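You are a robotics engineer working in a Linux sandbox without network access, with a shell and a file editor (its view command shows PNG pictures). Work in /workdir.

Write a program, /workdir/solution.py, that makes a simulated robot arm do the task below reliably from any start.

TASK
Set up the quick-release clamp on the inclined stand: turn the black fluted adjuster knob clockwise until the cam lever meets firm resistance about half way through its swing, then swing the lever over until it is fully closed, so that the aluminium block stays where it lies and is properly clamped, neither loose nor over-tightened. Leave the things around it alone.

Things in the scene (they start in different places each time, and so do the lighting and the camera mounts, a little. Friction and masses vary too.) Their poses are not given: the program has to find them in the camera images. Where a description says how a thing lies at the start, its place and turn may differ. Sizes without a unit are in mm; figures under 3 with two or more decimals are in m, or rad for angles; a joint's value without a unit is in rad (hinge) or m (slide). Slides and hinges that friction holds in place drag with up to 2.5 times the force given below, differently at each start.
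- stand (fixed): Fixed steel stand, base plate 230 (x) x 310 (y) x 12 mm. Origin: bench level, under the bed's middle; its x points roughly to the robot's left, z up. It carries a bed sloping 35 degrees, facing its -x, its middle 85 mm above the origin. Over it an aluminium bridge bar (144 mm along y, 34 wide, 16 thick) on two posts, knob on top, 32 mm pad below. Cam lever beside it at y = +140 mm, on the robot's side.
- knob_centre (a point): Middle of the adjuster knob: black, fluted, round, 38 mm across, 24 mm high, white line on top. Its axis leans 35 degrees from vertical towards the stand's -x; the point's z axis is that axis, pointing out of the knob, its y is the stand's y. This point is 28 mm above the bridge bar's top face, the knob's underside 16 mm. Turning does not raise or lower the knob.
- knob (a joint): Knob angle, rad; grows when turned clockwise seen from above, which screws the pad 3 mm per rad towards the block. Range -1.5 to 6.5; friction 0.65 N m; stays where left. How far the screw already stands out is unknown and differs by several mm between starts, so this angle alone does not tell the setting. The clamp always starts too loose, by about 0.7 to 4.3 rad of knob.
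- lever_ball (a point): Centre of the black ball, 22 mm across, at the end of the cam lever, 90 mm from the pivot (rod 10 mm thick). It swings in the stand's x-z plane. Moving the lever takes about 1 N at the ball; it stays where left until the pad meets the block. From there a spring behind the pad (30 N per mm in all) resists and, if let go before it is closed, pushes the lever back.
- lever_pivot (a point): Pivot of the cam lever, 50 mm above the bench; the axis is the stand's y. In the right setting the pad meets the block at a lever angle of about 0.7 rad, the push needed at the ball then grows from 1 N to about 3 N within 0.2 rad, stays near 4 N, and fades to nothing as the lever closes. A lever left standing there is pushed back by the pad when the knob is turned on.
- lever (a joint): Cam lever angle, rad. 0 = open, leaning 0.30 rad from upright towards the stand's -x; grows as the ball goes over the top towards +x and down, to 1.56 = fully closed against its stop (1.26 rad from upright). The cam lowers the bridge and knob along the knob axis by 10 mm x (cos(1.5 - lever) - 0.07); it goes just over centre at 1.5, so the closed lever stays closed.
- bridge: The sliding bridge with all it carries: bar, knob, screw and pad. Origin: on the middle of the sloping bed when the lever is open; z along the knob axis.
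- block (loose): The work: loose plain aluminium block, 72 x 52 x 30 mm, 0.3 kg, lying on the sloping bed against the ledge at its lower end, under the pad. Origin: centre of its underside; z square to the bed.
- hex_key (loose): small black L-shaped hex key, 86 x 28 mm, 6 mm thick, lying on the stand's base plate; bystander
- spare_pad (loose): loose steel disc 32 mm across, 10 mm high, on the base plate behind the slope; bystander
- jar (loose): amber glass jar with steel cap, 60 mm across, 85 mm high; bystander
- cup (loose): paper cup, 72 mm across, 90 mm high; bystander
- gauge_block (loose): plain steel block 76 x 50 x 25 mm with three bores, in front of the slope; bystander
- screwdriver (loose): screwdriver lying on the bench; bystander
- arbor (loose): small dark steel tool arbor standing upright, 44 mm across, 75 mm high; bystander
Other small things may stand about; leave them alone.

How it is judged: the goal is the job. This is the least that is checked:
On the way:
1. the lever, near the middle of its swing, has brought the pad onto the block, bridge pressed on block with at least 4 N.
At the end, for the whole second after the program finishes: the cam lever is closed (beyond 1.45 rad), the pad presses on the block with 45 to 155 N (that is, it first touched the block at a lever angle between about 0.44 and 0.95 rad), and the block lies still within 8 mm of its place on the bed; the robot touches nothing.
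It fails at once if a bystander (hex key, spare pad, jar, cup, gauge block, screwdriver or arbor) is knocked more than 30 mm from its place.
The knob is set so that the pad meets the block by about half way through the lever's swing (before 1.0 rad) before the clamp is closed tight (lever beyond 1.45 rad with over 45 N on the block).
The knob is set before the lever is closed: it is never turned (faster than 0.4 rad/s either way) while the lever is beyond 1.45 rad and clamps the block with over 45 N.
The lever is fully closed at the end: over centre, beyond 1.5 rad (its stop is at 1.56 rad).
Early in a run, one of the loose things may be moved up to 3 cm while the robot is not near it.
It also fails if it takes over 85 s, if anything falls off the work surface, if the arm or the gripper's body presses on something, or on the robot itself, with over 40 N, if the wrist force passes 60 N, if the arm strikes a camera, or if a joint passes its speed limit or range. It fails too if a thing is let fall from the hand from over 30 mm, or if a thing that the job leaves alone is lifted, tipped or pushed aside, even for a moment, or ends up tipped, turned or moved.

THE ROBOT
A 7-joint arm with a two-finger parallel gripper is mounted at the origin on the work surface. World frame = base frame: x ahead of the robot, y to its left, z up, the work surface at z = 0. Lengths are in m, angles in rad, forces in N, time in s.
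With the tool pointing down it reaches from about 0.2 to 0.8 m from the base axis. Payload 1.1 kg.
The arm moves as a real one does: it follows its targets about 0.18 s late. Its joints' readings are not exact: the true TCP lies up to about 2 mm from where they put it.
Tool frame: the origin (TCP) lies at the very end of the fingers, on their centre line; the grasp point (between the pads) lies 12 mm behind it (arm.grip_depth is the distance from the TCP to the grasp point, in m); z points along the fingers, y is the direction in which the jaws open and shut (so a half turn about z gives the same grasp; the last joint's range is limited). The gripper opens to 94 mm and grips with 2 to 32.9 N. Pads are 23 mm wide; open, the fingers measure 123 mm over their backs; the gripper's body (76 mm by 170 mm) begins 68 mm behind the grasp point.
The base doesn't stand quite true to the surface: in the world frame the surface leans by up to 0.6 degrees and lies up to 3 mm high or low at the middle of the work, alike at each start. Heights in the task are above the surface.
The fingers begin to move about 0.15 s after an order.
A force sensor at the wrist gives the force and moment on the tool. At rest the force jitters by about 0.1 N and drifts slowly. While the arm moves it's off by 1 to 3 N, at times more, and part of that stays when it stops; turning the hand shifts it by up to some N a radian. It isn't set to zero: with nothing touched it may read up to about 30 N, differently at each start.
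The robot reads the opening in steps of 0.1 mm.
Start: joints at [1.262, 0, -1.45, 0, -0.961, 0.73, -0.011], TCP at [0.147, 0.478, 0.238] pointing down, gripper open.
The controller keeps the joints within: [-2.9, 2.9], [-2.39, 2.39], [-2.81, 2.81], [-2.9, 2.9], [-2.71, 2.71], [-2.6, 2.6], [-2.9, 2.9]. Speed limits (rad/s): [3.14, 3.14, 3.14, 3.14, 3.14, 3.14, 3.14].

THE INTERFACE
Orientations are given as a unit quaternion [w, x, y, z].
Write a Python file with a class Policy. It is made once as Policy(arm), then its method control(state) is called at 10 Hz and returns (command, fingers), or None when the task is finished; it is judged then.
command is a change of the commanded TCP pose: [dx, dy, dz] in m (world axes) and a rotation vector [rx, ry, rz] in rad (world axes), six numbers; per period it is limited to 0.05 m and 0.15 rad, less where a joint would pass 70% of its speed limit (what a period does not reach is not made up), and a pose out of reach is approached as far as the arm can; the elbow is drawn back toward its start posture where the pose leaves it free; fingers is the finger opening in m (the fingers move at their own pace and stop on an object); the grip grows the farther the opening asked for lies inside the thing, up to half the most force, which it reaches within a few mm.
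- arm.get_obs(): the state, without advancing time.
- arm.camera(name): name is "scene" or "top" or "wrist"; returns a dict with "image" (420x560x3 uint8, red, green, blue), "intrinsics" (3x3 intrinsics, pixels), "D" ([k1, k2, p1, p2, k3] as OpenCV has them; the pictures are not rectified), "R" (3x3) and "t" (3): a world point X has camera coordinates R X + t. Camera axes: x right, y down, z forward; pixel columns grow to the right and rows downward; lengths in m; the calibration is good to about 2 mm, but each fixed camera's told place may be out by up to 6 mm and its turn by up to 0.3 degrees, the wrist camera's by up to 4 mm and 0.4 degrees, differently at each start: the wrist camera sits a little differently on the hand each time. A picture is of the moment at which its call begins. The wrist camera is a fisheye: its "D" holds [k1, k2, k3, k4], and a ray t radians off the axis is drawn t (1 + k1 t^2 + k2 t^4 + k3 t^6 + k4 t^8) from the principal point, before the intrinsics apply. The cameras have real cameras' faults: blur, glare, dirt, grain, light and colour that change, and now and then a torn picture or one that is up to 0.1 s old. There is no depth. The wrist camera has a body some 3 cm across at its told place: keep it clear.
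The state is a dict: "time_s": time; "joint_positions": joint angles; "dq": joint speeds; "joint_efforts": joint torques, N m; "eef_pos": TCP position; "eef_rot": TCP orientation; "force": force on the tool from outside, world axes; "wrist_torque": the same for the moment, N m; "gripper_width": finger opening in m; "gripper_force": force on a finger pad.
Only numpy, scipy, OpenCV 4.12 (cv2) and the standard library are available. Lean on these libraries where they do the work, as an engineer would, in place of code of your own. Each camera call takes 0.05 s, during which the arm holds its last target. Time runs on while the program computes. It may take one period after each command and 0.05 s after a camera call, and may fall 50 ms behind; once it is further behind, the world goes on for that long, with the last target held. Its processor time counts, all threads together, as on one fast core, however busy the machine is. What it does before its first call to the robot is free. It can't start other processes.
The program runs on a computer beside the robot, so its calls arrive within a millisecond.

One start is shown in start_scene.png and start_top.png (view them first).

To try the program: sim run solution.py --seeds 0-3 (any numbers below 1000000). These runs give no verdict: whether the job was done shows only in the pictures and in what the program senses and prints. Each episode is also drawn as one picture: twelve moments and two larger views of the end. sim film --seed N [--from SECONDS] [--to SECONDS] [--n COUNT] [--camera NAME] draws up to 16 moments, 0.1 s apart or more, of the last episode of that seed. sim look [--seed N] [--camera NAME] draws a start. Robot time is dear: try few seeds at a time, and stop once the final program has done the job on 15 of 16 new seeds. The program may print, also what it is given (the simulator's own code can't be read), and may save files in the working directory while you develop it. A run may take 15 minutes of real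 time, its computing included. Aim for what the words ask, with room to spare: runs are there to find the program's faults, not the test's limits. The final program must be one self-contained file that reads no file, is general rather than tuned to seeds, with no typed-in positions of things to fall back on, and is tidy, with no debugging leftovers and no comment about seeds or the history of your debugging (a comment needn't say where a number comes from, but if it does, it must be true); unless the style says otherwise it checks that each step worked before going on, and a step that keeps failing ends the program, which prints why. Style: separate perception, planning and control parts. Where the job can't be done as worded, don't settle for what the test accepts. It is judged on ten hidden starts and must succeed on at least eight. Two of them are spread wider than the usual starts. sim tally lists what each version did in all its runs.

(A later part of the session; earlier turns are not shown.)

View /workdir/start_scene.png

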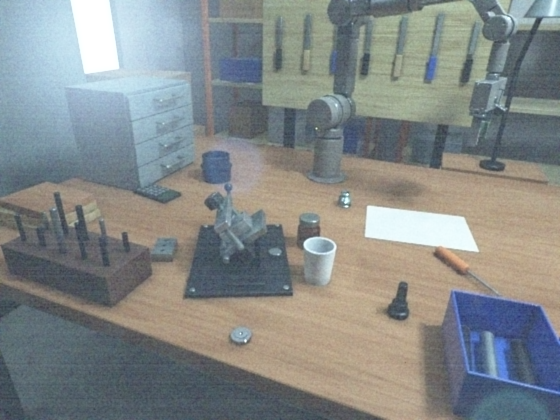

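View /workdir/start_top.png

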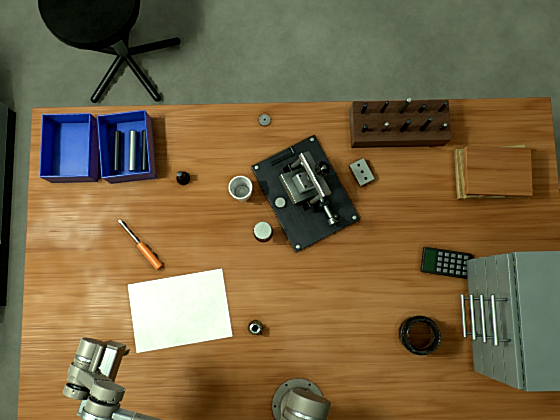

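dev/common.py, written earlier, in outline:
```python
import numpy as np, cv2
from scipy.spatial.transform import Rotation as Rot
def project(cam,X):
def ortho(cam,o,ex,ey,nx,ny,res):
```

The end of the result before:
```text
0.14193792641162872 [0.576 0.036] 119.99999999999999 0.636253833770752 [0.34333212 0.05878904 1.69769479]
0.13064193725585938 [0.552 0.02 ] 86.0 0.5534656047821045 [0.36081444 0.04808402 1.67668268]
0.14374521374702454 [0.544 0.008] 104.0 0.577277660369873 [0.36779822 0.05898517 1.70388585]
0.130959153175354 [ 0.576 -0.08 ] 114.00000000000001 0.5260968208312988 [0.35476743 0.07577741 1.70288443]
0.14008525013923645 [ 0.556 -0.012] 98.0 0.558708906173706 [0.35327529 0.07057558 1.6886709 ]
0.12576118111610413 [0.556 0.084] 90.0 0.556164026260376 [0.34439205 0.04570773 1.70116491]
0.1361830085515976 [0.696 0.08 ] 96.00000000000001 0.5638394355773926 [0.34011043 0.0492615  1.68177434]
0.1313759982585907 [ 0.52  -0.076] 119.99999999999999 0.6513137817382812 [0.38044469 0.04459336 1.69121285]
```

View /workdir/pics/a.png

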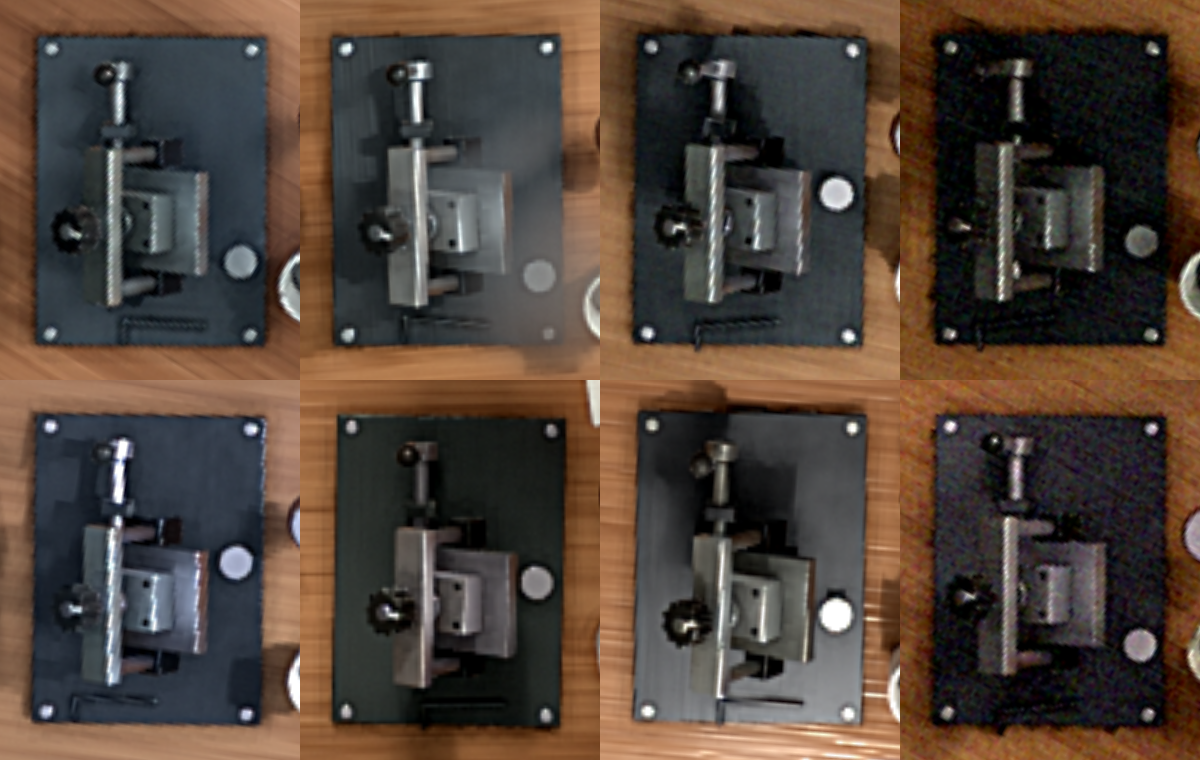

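```bash
cd /workdir; cat > dev/base.py <<'E'
import pickle,time
def pose(st): return st['eef_pos'].copy(), Rot.from_quat(st['eef_rot'],scalar_first=True)
def frame(z,x):
    z=z/np.linalg.norm(z); x=x-z*(x@z); x/=np.linalg.norm(x)
    return Rot.from_matrix(np.c_[x,np.cross(z,x),z])
class Base:
    def __init__(s,arm):
        s.arm=arm; s.st=arm.get_obs(); s.p,s.R=pose(s.st); s.w=.094; s.g=s.run(); s.log=[]; s.views=[]; s.tag=''
        s.name=f"{abs(s.st['force'][0]):.0f}_{abs(s.st['force'][1]):.0f}"
    def control(s,st):
        s.st=st; s.log.append(dict(st,cp=s.p.copy(),cR=s.R.as_quat(),tag=s.tag,cw=s.w))
        try: return next(s.g)
        except StopIteration:
            pickle.dump(dict(log=s.log,views=s.views,info=s.info),open(f'/workdir/data/{s.pre}_{s.name}.pkl','wb')); print('saved',s.name); return None
    def cmd(s,p,R):
        c=np.r_[p-s.p,(R*s.R.inv()).as_rotvec()]; s.p,s.R=p.copy(),R
        return c,s.w
    def wait(s,n):
        for _ in range(n): yield s.cmd(s.p,s.R)
    def move(s,p,R,v=.25,w=.9):
        p0,R0=s.p.copy(),s.R; rv=(R*R0.inv()).as_rotvec()
        n=int(np.ceil(max(np.linalg.norm(p-p0)/v,np.linalg.norm(rv)/w,.2)*15))
        for i in range(1,n+1):
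            u=i/n;u=u*u*(3-2*u)
            yield s.cmd(p0+u*(p-p0),Rot.from_rotvec(u*rv)*R0)
    def snap(s,names=('wrist',)):
        s.views.append(dict({n:s.arm.camera(n) for n in names},st=s.st,tag=s.tag))
E
cat > dev/e1.py <<'E'
class Policy(Base):
    pre='e1'
    def run(s):
        m,c,y=coarse(s.arm.camera('top')); s.info=(c,y)
        ex=np.array([np.cos(y),np.sin(y),0]);ez=np.array([0,0,1.]);ey=np.cross(ez,ex);c=np.r_[c,0]
        S=lambda x,y,z:c+x*ex+y*ey+z*ez
        a=-np.sin(.611)*ex+np.cos(.611)*ez; b=np.cross(ey,a)
        yield from s.move(s.p+[0,0,.06],s.R)
        def xd(t): return np.cos(t)*ey+np.sin(t)*ex
        V=[(S(0,0.03,.27),frame(-ez,xd(0))),
           (S(-.03,0,.25),frame(-ez,xd(1.57))),
           (S(-.03,0,.25),frame(-ez,xd(2.4))),
           (S(-.03,0,.25),frame(-ez,xd(1.))),
           (S(-.03,0,.25),frame(-ez,xd(-.8))),
           (S(0,0,.25),frame(-ez,xd(-1.57))),
           (S(0,0,.25),frame(-ez,xd(-2.4))),
           (S(0,-.025,.085)+.17*a,frame(-a,np.cos(-2.4)*ey+np.sin(-2.4)*b)),
           (S(0,-.025,.085)+.17*a,frame(-a,-b)),
           (S(0,-.025,.085)+.17*a,frame(-a,ey)),
           (S(0,-.025,.085)+.17*a,frame(-a,b)),
           (S(0,-.025,.085)+.17*a,frame(-a,np.cos(2.4)*ey+np.sin(2.4)*b)),
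           ]
        for p,R in V:
            yield from s.move(p,R); yield from s.wait(6); s.snap(('wrist','scene','top'))
            pp,RR=pose(s.st)
            print(round(s.st['time_s'],1),np.round(s.st['joint_positions'],2),np.round((pp-p)*1e3,1),np.round((RR*R.inv()).as_rotvec(),3),np.round(s.st['force'],1),np.round(s.st['wrist_torque'],2))
            s.p,s.R=pp,RR
E
cat dev/common.py dev/base.py dev/e1.py > dev/run.py; sim run dev/run.py --seeds 0,1; ls pics data
```

```text
seed 0: ran (36.47 s, 0.52 s of it while the program computed)
  peaks (forces smoothed over 0.04 s; joint_speed as a share of its limit): {'wrist_N': 0.71, 'joint_speed': 0.28}
  printed:
    5.2 [ 0.03  0.06 -1.33  0.   -0.95  0.8   0.1 ] [0.1 0.6 0.8] [ 0.    -0.002  0.   ] [  9.4  11.9 -24.6] [ 0.64 -0.4   0.03]
    8.6 [-0.03  0.14 -1.29  0.   -0.91  0.8   1.61] [-0.1 -0.2 -0.1] [ 0.     0.001 -0.   ] [  6.9   9.  -24.2] [ 0.23 -0.47 -0.1 ]
    10.8 [-0.03  0.14 -1.29  0.   -0.91  0.8   2.44] [ 0.5 -0.2  0. ] [ 0.    -0.001 -0.001] [  4.9  10.1 -24.3] [ 0.12 -0.26 -0.07]
    13.9 [-0.03  0.14 -1.29 -0.   -0.91  0.8   1.04] [ 0.5 -0.7  0. ] [-0.001 -0.001 -0.001] [  8.2   9.8 -24.4] [ 0.39 -0.52 -0.07]
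    17.8 [-0.03  0.14 -1.29 -0.   -0.91  0.8  -0.76] [-0.6  0.7  0.1] [-0.001 -0.     0.001] [  8.6  13.7 -24.6] [ 0.68 -0.19  0.14]
    19.8 [ 0.03  0.15 -1.28  0.   -0.91  0.8  -1.47] [-0.6  0.2 -0.3] [ 0.     0.002 -0.   ] [  6.7  14.7 -24.1] [ 0.58 -0.01  0.14]
    22.0 [ 0.03  0.15 -1.28  0.   -0.91  0.8  -2.3 ] [0.2 0.2 0.2] [0.    0.    0.001] [  5.   13.9 -24.5] [0.36 0.04 0.11]
    23.8 [-0.51  0.35 -1.23  0.56 -0.9   0.91 -2.78] [ 0.7 -0.2  0.4] [-0.001 -0.002 -0.001] [  4.9  13.5 -23.4] [-0.53  0.13  0.03]
    26.0 [-0.52  0.35 -1.23  0.56 -0.9   0.92 -1.95] [-0.8  0.3 -1.3] [0.004 0.004 0.001] [  6.7  14.4 -22.3] [-0.29  0.06  0.04]
    29.4 [-0.51  0.35 -1.23  0.56 -0.89  0.93 -0.38] [-0.1 -1.1  1.5] [-0.003  0.001  0.   ] [  9.7  12.1 -23.8] [-0.21 -0.34 -0.14]
    32.9 [-0.51  0.35 -1.23  0.56 -0.88  0.92  1.19] [ 1.   0.8 -1.5] [ 0.001 -0.     0.001] [  7.2   9.8 -25.7] [-0.64 -0.35 -0.23]
    35.0 [-0.51  0.35 -1.24  0.56 -0.89  0.92  2.02] [-0.4  1.7  0.8] [ 0.001 -0.     0.002] [  5.3  11.  -25.4] [-0.71 -0.15 -0.15]
    saved 7_15
seed 1: ran (36.46 s, 0.41 s of it while the program computed)
  peaks (forces smoothed over 0.04 s; joint_speed as a share of its limit): {'wrist_N': 0.79, 'joint_speed': 0.69}
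  printed:
    5.2 [ 0.03  0.14 -1.25  0.   -0.92  0.83 -0.49] [0.1 0.2 0.9] [ 0.    -0.002  0.   ] [  1.  -14.   -6.2] [-0.05 -0.08  0.22]
    8.6 [ 0.01  0.26 -1.17  0.   -0.87  0.85  1.05] [ 0.   0.7 -0. ] [ 0.001 -0.001  0.   ] [ -0.7 -11.9  -6. ] [-0.16 -0.01  0.05]
    10.8 [ 0.01  0.26 -1.17 -0.   -0.87  0.85  1.88] [-0.2 -0.4 -0.1] [-0.001  0.001 -0.   ] [  0.1 -10.7  -6.3] [-0.12  0.07 -0.1 ]
    13.9 [ 0.01  0.26 -1.17 -0.   -0.86  0.85  0.48] [ 0.1 -0.5  0. ] [-0.001  0.001 -0.   ] [ -0.3 -13.   -6.2] [-0.13 -0.06  0.16]
    17.8 [ 0.01  0.26 -1.17  0.   -0.86  0.85 -1.32] [0.1 0.1 0. ] [ 0.001  0.001 -0.001] [  2.4 -13.5  -6.4] [ 0.01 -0.09  0.15]
    19.8 [ 0.05  0.22 -1.21  0.   -0.88  0.84 -2.04] [0.1 0.6 0.1] [0.001 0.    0.001] [  3.  -12.8  -6.3] [0.04 0.01 0.01]
    22.0 [ 0.05  0.21 -1.21  0.   -0.88  0.83 -2.87] [-0.2  0.5 -0.1] [ 0.    -0.001  0.001] [  2.6 -11.   -6.2] [-0.01  0.07 -0.14]
    23.8 [-0.22  1.06 -0.01  0.41 -1.54  0.78 -2.89] [ 0.4 33.2 18.8] [-0.183 -0.095 -0.018] [  3.  -11.7  -6.2] [-0.28 -0.07 -0.14]
    26.0 [-0.32  0.91 -0.45  0.5  -0.99  1.22 -2.2 ] [ 0.5 -2.2  0.1] [ 0.002 -0.001 -0.005] [  3.5 -12.9  -7. ] [-0.37 -0.2   0.04]
    29.4 [-0.3   0.81 -0.64  0.48 -0.71  1.41 -0.66] [-0.2  1.8 -0.5] [0.003 0.002 0.003] [  1.4 -14.2  -7.4] [-0.3  -0.29  0.25]
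    32.9 [-0.3   0.79 -0.66  0.47 -0.68  1.43  0.9 ] [-0.3  0.5  1.5] [-0.001 -0.002  0.001] [ -0.3 -13.   -5.5] [-0.29 -0.18  0.05]
    35.0 [-0.3   0.8  -0.66  0.47 -0.68  1.43  1.73] [ 0.7  0.2 -1.2] [-0.001 -0.001 -0.   ] [  0.4 -12.2  -5.2] [-0.33 -0.12 -0.11]
    saved 2_14
seed 0 drawn, picture: /workdir/pics/film_10_0.png
seed 1 drawn, picture: /workdir/pics/film_10_1.png
2 run
data:
e1_2_14.pkl
e1_7_15.pkl
s1799216982.921_2.208.pkl
s1799216983.080_7.493.pkl
s1799216983.105_6.836.pkl
s1799216983.569_0.559.pkl
s1799216990.980_3.392.pkl
s1799216991.282_16.948.pkl
s1799216991.599_4.050.pkl
s1799216991.656_7.658.pkl

pics:
a.png
film_10_0.png
film_10_1.png
m_scene.png
m_top.png
w.png
```

```bash
cd /workdir; cat > dev/m2.py <<'E'
import sys;sys.path.insert(0,'dev')
from common import *
import pickle
d=pickle.load(open(sys.argv[1],'rb'))
L=[cv2.resize(v['wrist']['image'][40:340,110:450],None,fx=1.45,fy=1.45,interpolation=cv2.INTER_CUBIC) for v in d['views']]
cv2.imwrite('pics/a.png',np.vstack([np.hstack(L[i:i+4]) for i in (0,4,8)])[...,::-1])
E
python3 dev/m2.py data/e1_7_15.pkl; cp pics/a.png pics/b.png;python3 dev/m2.py data/e1_2_14.pkl
```

View /workdir/pics/b.png

View /workdir/pics/a.png

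View /workdir/pics/film_10_0.png

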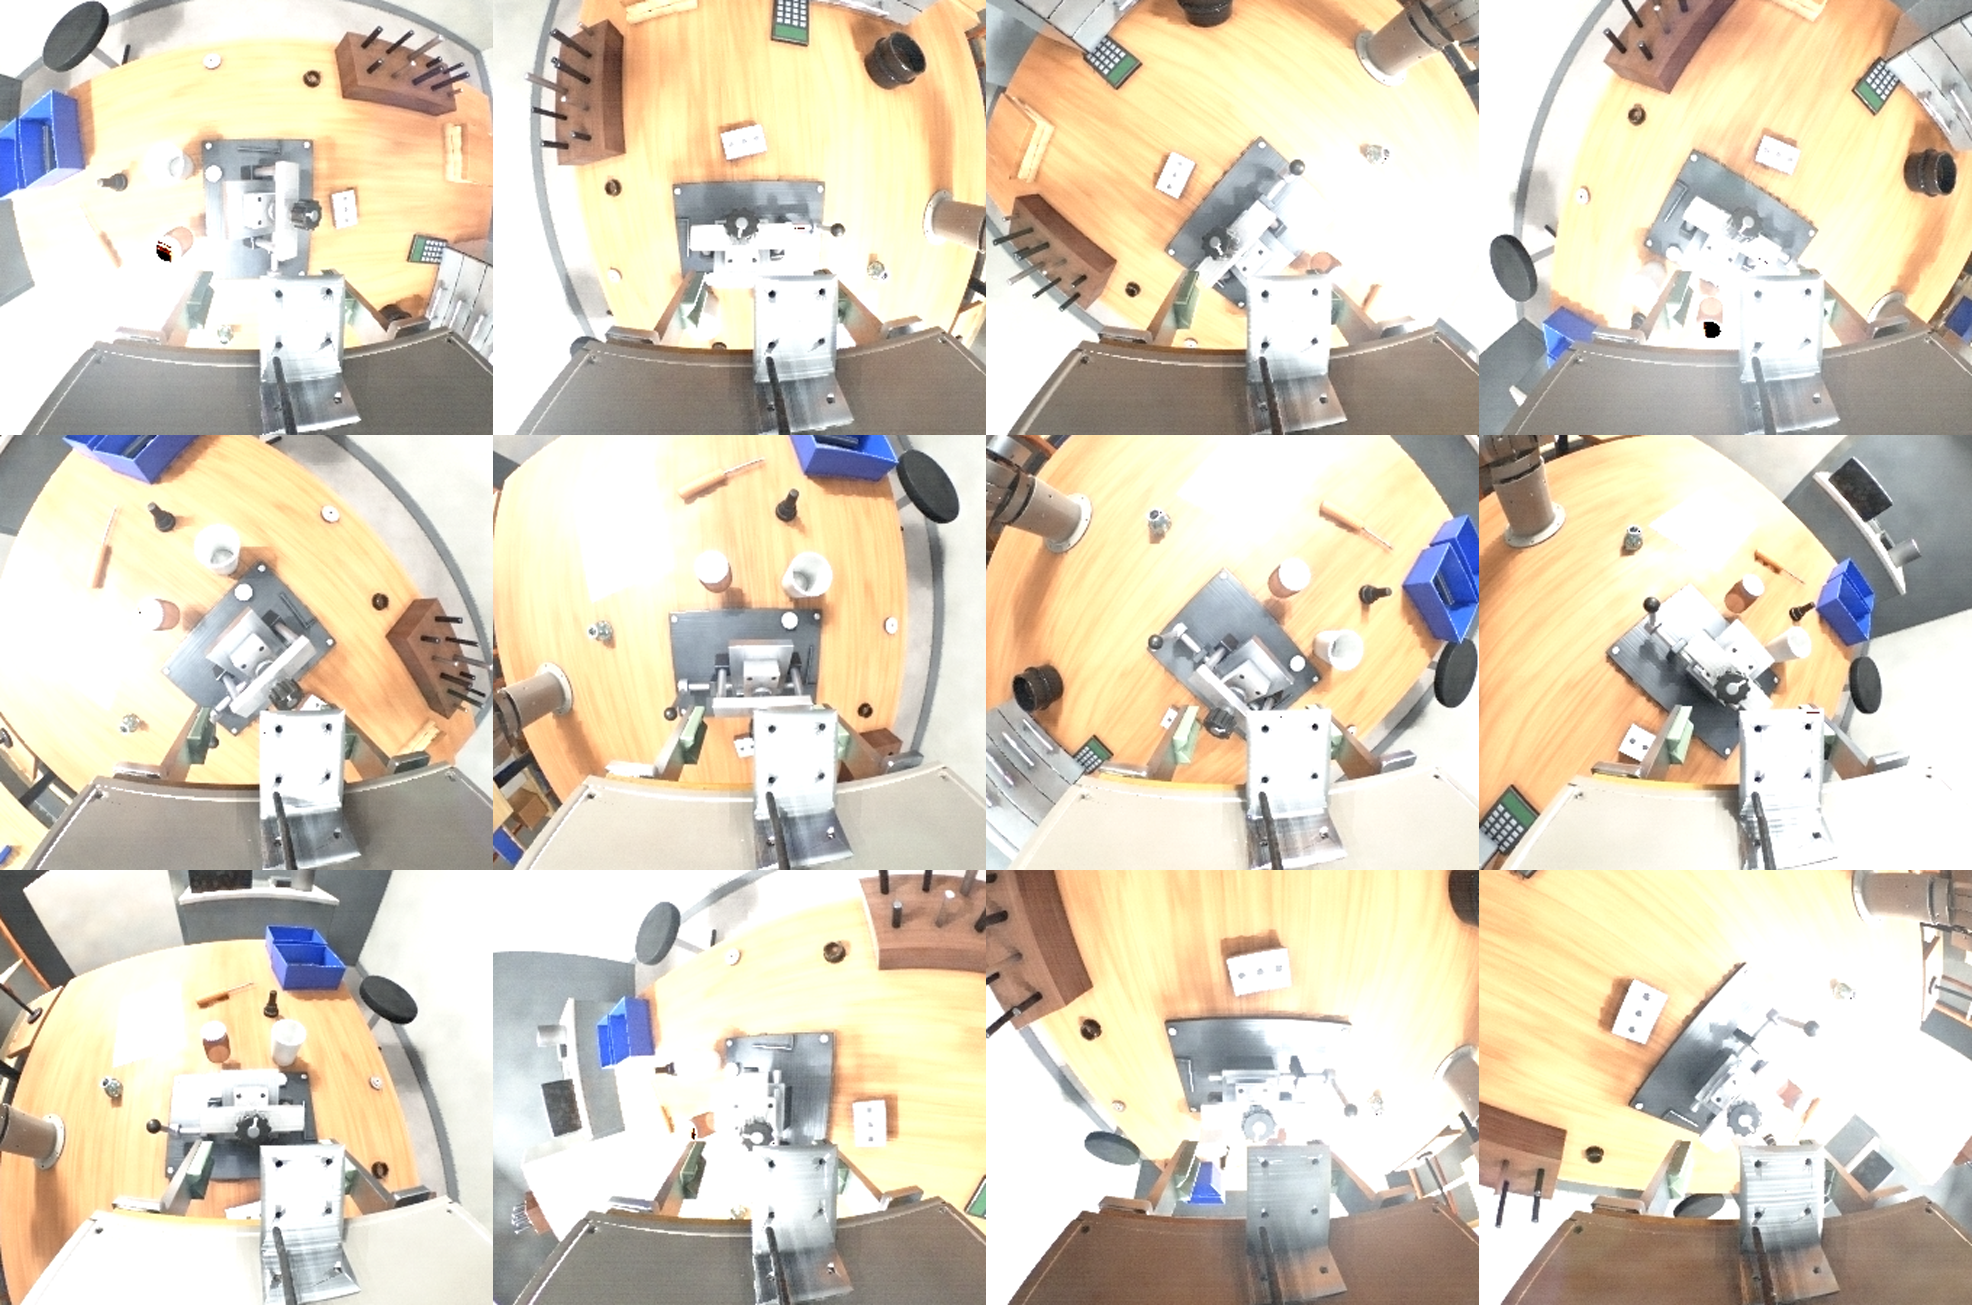

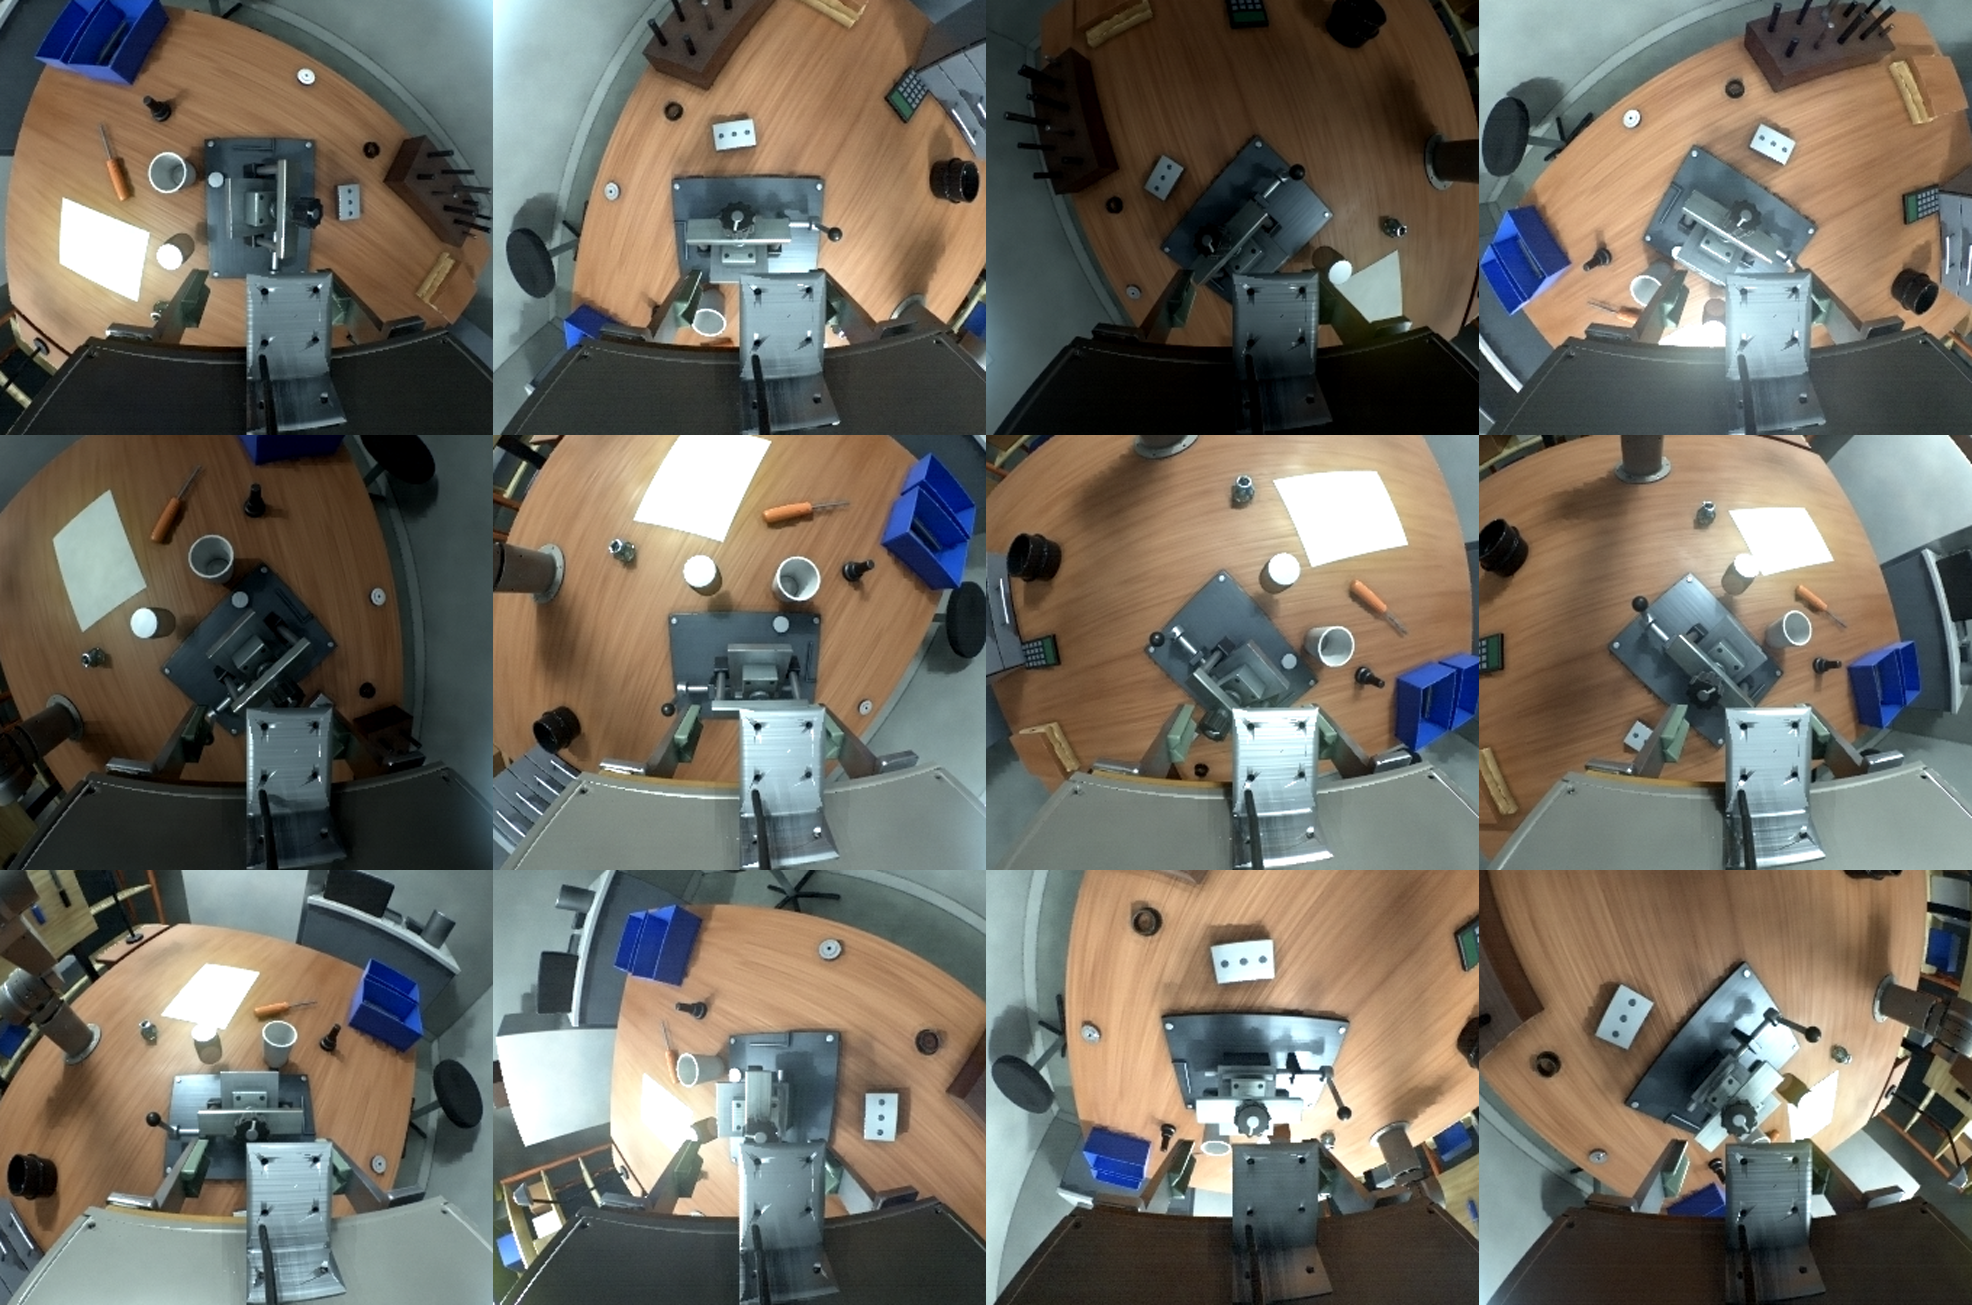

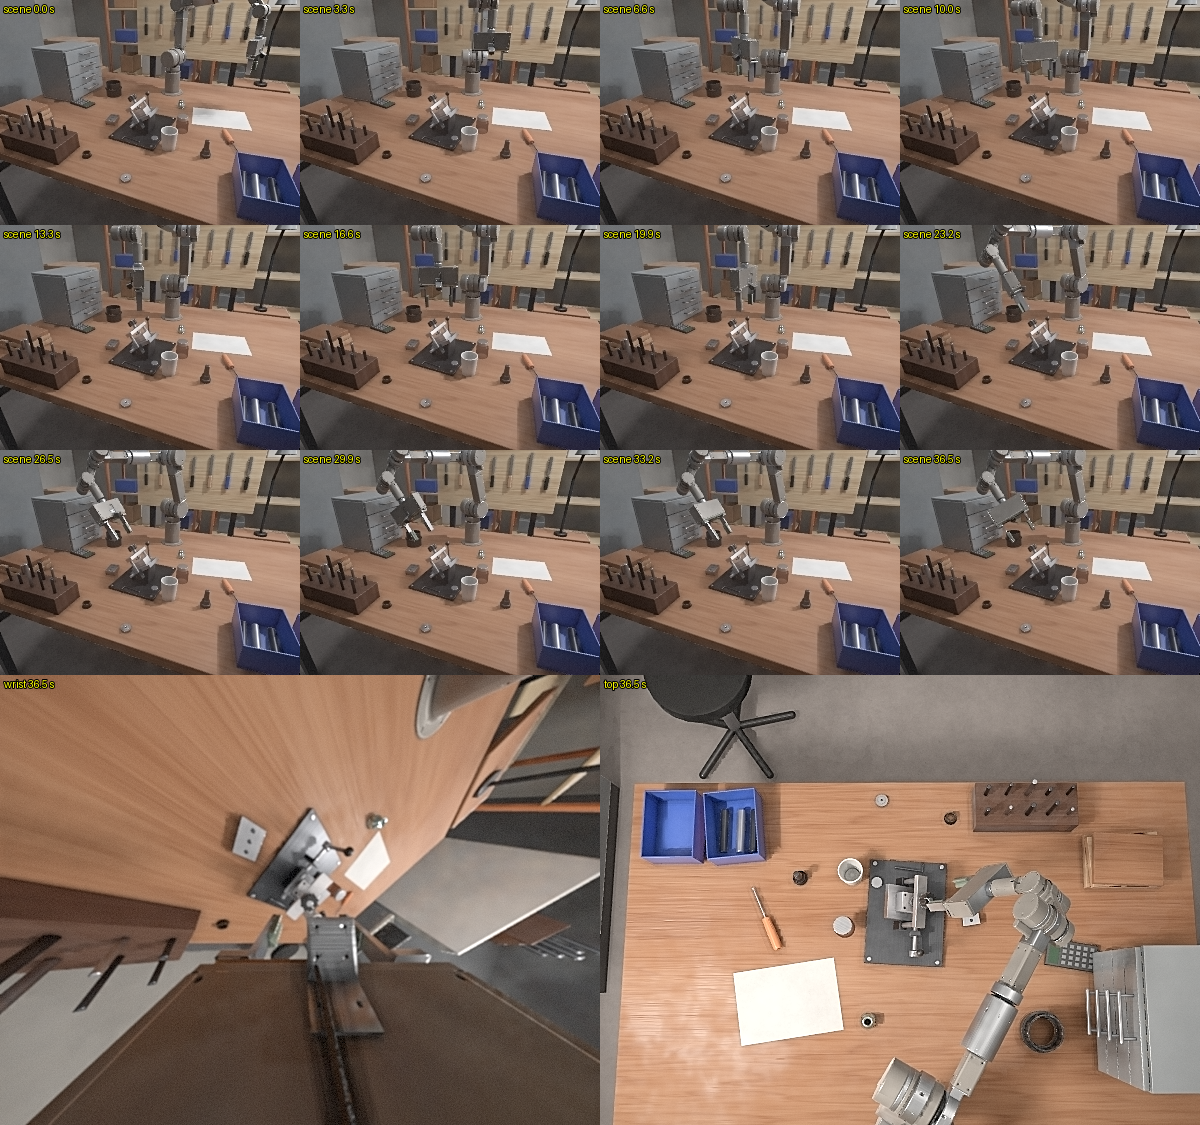

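```bash
cd /workdir; cat > dev/ba.py <<'E'
import sys;sys.path.insert(0,'dev')
from common import *
import pickle
from scipy.optimize import least_squares
def disc(cam,X,n,r,sign,search):
    res=.0005; n=n/np.linalg.norm(n); ex=np.cross(n,[.3,.5,.1]);ex/=np.linalg.norm(ex);ey=np.cross(n,ex)
    h=int(r*1.6/res);k=np.arange(-h,h+1)*res;d=np.hypot(*np.meshgrid(k,k))
    t=(sign*np.clip((r-d)/.001,-1,1)).astype(np.float32)
    N=2*(h+int(search/res))+1
    im=ortho(cam,X,ex,ey,N,N,res).astype(np.float32).mean(2)
    m=cv2.matchTemplate(im,t,cv2.TM_CCOEFF_NORMED);_,s,_,l=cv2.minMaxLoc(m)
    o=(np.array(l)-(m.shape[0]-1)/2)*res
    return s,project(cam,X+o[0]*ex+o[1]*ey)
for f in ('data/e1_2_14.pkl','data/e1_7_15.pkl'):
    d=pickle.load(open(f,'rb'));c,y=d['info']
    x=np.r_[c,0,0,0,y, np.zeros(6), .101,.141, -.05,.115,.136, -.065,-.025,.185]
    def cam2(cam,x):
        dR=Rot.from_rotvec(x[6:9]).as_matrix();return dict(cam,R=dR@cam['R'],t=dR@cam['t']+x[9:12])
    def pts(x):
        R=Rot.from_rotvec([x[3],x[4],0])*Rot.from_rotvec([0,0,x[5]])
        P=[[i*x[12],j*x[13],.014] for i in(-1,1) for j in(-1,1)]+[x[14:17],x[17:20]]
        return R.apply(P)+x[:3],R
    for it in range(4):
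        P,R=pts(x);obs=[]
        for vi,v in enumerate(d['views']):
            cam=cam2(v['wrist'],x);C=-cam['R'].T@cam['t']
            for k in range(6):
                n,r,sg=(np.array([0,0,1.]),.0065,1) if k<4 else (C-P[k],.011,-1) if k==4 else (R.apply([-.574,0,.819]),.006,1)
                uv=project(cam,P[k])
                if uv[1]>228 and 270<uv[0]<345 or uv[1]>270: continue
                s,uv=disc(cam,P[k],n,r,sg,[.015,.008,.005,.004][it])
                if s>.6: obs.append((vi,k,uv,s))
        def res(x):
            P,R=pts(x)
            return np.r_[np.concatenate([project(cam2(d['views'][vi]['wrist'],x),P[k])-uv for vi,k,uv,s in obs]),x[6:9]/.01*.4,x[9:12]/.004*.4,(x[12]-.101)/.003*.4]
        r=least_squares(res,x,loss='soft_l1' if it==0 else 'cauchy',f_scale=.7,x_scale=.01);x=r.x
    np.set_printoptions(precision=4,suppress=True,linewidth=150)
    print(c,y,x[:6],x[6:12],x[12:14],x[14:17],x[17:20],sep='\n')
    e=r.fun[:-7].reshape(-1,2)
    for k in range(6): print(k,[(o[0],round(float(np.hypot(*ee)),1),round(o[3],2)) for o,ee in zip(obs,e) if o[1]==k])
    pickle.dump(x,open(f+'.x','wb'))
E
python3 dev/ba.py
cat > dev/kin.py <<'E'
import numpy as np,pickle
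from scipy.spatial.transform import Rotation as Rot
from scipy.optimize import least_squares
L=sum([pickle.load(open(f,'rb'))['log'][::4] for f in ('data/e1_2_14.pkl','data/e1_7_15.pkl')],[])
q=np.array([l['joint_positions'] for l in L]);p=np.array([l['eef_pos'] for l in L]);R=Rot.from_quat([l['eef_rot'] for l in L],scalar_first=True)
def fk(x,q):
    W=x[:21].reshape(7,3);W=W/np.linalg.norm(W,axis=1,keepdims=True);O=x[21:45].reshape(8,3)
    r=Rot.identity(len(q));t=np.zeros((len(q),3))
    for i in range(7):
        t=t+r.apply(O[i]);r=r*Rot.from_rotvec(q[:,i:i+1]*W[i])
    return t+r.apply(O[7]),r*Rot.from_rotvec(x[45:48])
import itertools
best=None
for s in itertools.product((1,-1),repeat=4):
  for a in (0,np.pi):
    x=np.r_[0,0,1, 0,1,0, 0,-1,0, 0,0,s[0], 0,s[1],0, 0,s[2],0, 0,0,s[3], np.tile([0,0,.1],8),0,0,a].astype(float)
    e=np.mean((fk(x,q)[1]*R.inv()).magnitude())
    if best is None or e<best[0]:best=(e,x)
print(best[0]);x0=best[1]
def res(x):
    t,r=fk(x,q);return np.r_[(t-p).ravel(),(r*R.inv()).as_rotvec().ravel()*.3,1e-4*(x-x0)]
r=least_squares(res,x0);np.set_printoptions(precision=4,suppress=True)
print(np.abs(r.fun).max(),r.x[:21].reshape(7,3),r.x[21:45].reshape(8,3),r.x[45:],sep='\n')
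E
python3 dev/kin.py
```

```text
[0.576 0.036]
2.0943951023931953
[ 0.581   0.0234  0.0058 -0.011   0.01    2.0967]
[-0.0001 -0.0001 -0.0043 -0.0022  0.0021  0.0002]
[0.0996 0.1417]
[-0.0329  0.1231  0.1357]
[-0.0605 -0.0159  0.1724]
0 [(0, 0.0, 0.93), (1, 0.0, 0.91), (2, 0.2, 0.86), (3, 0.0, 0.92), (4, 0.2, 0.91), (9, 0.2, 0.93), (10, 0.2, 0.92), (11, 0.0, 0.89)]
1 [(1, 0.2, 0.94), (2, 0.2, 0.91), (3, 0.0, 0.93), (6, 0.0, 0.91), (7, 0.2, 0.94), (8, 0.4, 0.74), (10, 0.2, 0.88), (11, 0.0, 0.83)]
2 [(0, 0.1, 0.92), (3, 0.1, 0.92), (4, 0.1, 0.92), (5, 0.2, 0.9), (6, 0.2, 0.81), (7, 0.3, 0.9), (8, 0.2, 0.88), (9, 0.2, 0.9), (10, 0.1, 0.77)]
3 [(0, 0.1, 0.85), (2, 0.3, 0.78), (4, 0.0, 0.86), (5, 0.2, 0.9), (6, 0.0, 0.87), (7, 0.3, 0.72), (8, 0.3, 0.71), (11, 0.5, 0.63)]
4 [(1, 0.2, 0.81), (2, 0.2, 0.8), (5, 0.2, 0.78), (6, 0.2, 0.74), (7, 0.2, 0.85), (8, 0.2, 0.85), (10, 0.2, 0.89), (11, 0.2, 0.88)]
5 [(9, 0.1, 0.66), (10, 0.0, 0.84), (11, 0.0, 0.8)]
[0.552 0.02 ]
1.5009831567151235
[ 0.5472  0.0124  0.0068 -0.012   0.002   1.5182]
[-0.0005 -0.0026 -0.0068  0.0015  0.0028 -0.0067]
[0.0978 0.139 ]
[-0.0442  0.1193  0.1328]
[-0.0618 -0.0171  0.1704]
0 [(0, 0.1, 0.93), (1, 0.2, 0.91), (2, 0.1, 0.91), (3, 0.2, 0.93), (4, 0.0, 0.93), (9, 0.2, 0.94), (10, 0.1, 0.92), (11, 0.2, 0.87)]
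1 [(1, 0.1, 0.88), (2, 0.2, 0.93), (3, 0.0, 0.89), (5, 0.3, 0.83), (7, 0.1, 0.93), (8, 0.2, 0.93)]
2 [(0, 0.1, 0.96), (3, 0.1, 0.94), (4, 0.3, 0.97), (5, 0.2, 0.94), (6, 0.3, 0.92), (7, 0.3, 0.89), (8, 0.3, 0.93), (9, 0.2, 0.91), (10, 0.2, 0.74)]
3 [(4, 0.2, 0.74), (5, 0.2, 0.89), (6, 0.1, 0.72)]
4 [(1, 0.3, 0.85), (2, 0.1, 0.84), (5, 0.2, 0.76), (6, 0.2, 0.75), (7, 0.0, 0.87), (8, 0.2, 0.86), (10, 0.0, 0.83), (11, 0.4, 0.82)]
5 [(0, 0.1, 0.69), (1, 0.2, 0.8), (2, 0.7, 0.67), (3, 0.2, 0.78), (6, 1.7, 0.7), (7, 0.2, 0.81), (8, 0.3, 0.74), (9, 0.4, 0.77), (10, 0.5, 0.73), (11, 0.0, 0.78)]
2.4038076768020515e-16
2.249999968334018e-05
[[ 0. -0.  1.]
 [-0.  1.  0.]
 [ 0. -1. -0.]
 [-0. -0.  1.]
 [-0. -1. -0.]
 [ 0.  1.  0.]
 [-0. -0.  1.]]
[[ 0.     -0.      0.1264]
 [ 0.      0.0036  0.1264]
 [-0.      0.0036  0.325 ]
 [-0.      0.0036  0.2105]
 [ 0.     -0.0019  0.2105]
 [ 0.     -0.0019  0.1228]
 [ 0.     -0.0019  0.1491]
 [ 0.     -0.      0.1491]]
[ 0.  0. -0.]
```

```bash
cd /workdir; cat > dev/m3.py <<'E'
import sys;sys.path.insert(0,'dev')
from common import *
import pickle
out=[]
for f in ('data/e1_2_14.pkl','data/e1_7_15.pkl'):
    d=pickle.load(open(f,'rb'));x=pickle.load(open(f+'.x','rb'))
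    R=Rot.from_rotvec([x[3],x[4],0])*Rot.from_rotvec([0,0,x[5]]);M=R.as_matrix()
    def cam2(cam,x):
        dR=Rot.from_rotvec(x[6:9]).as_matrix();return dict(cam,R=dR@cam['R'],t=dR@cam['t']+x[9:12])
    row=[]
    for vi in (1,6,10):
        im=ortho(cam2(d['views'][vi]['wrist'],x),x[:3]+M@[0,0,.012],M[:,0],-M[:,1],561,721,.0005)
        for sx in(-1,1):
            for sy in (-1,1):
                c=(int(280+sx*230),int(360+sy*310));cv2.line(im,c,(c[0]-sx*60,c[1]),(0,255,0));cv2.line(im,c,(c[0],c[1]-sy*60),(0,255,0))
        row.append(im)
    out.append(np.hstack(row))
cv2.imwrite('pics/a.png',np.vstack(out)[...,::-1])
E
python3 dev/m3.py
```

View /workdir/pics/a.png

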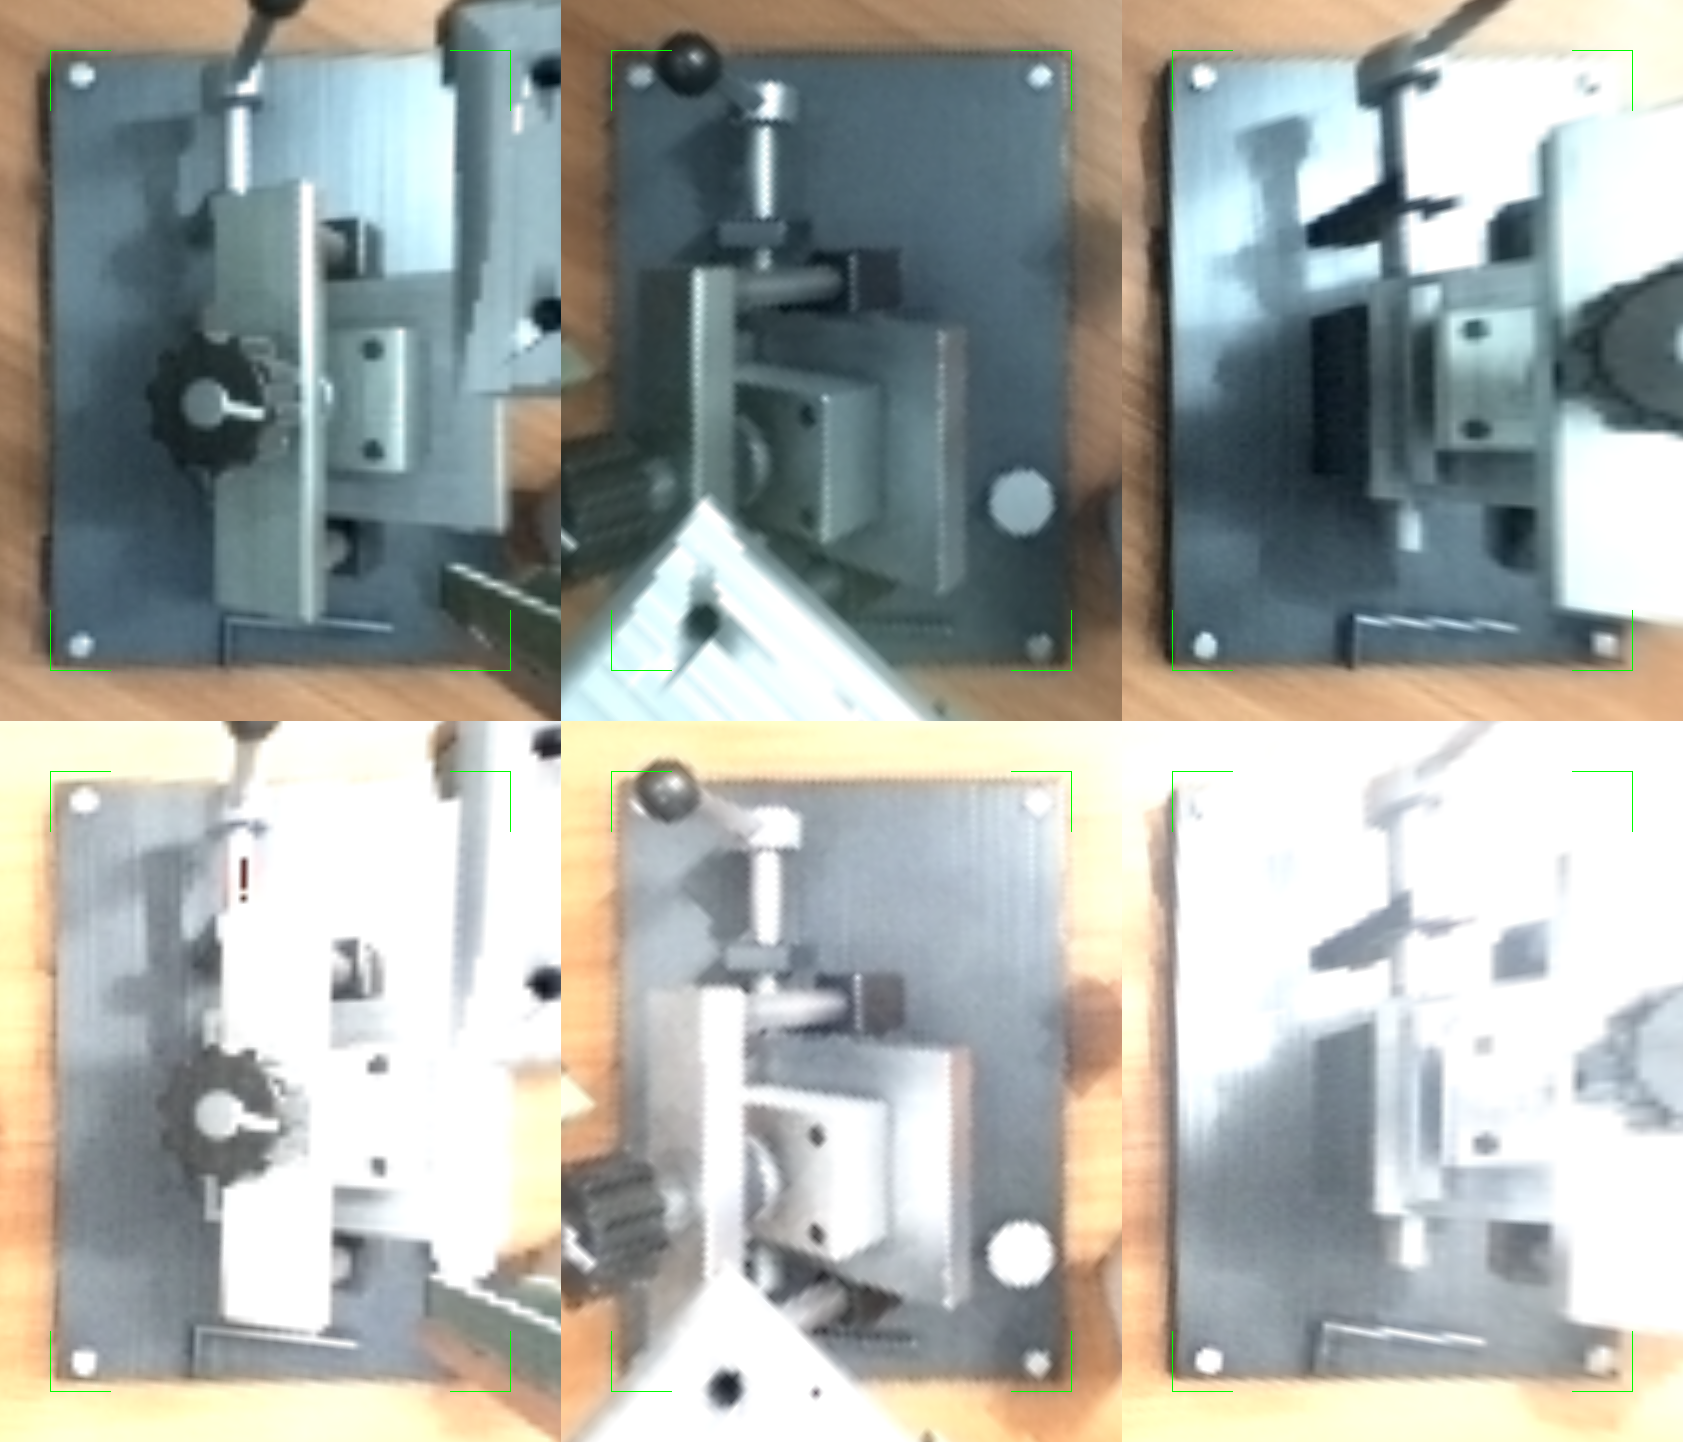

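```bash
cd /workdir; sed -i 's|(x\[12\]-.101)/.003\*.4|(x[13]-.144)/.0001|' dev/ba.py; python3 dev/ba.py | grep -v '^[0-5] '; python3 dev/m3.py; python3 - <<'E'
import cv2
a=cv2.imread('/workdir/pics/a.png');cv2.imwrite('/workdir/pics/a.png',a[:,:1122])
E
```

View /workdir/pics/a.png

```text
[0.576 0.036]
2.0943951023931953
[ 0.5808  0.0234  0.0039 -0.0097  0.0089  2.1   ]
[ 0.0014 -0.0013 -0.0006 -0.0017  0.0027  0.0046]
[0.1012 0.144 ]
[-0.0336  0.125   0.1378]
[-0.0606 -0.0158  0.174 ]
[0.552 0.02 ]
1.5009831567151235
[ 0.5466  0.0129  0.0018 -0.0141 -0.0084  1.5213]
[-0.0025 -0.0027 -0.0039  0.002   0.0021  0.0016]
[0.1007 0.144 ]
[-0.0461  0.1209  0.1401]
[-0.0639 -0.0195  0.1768]
```

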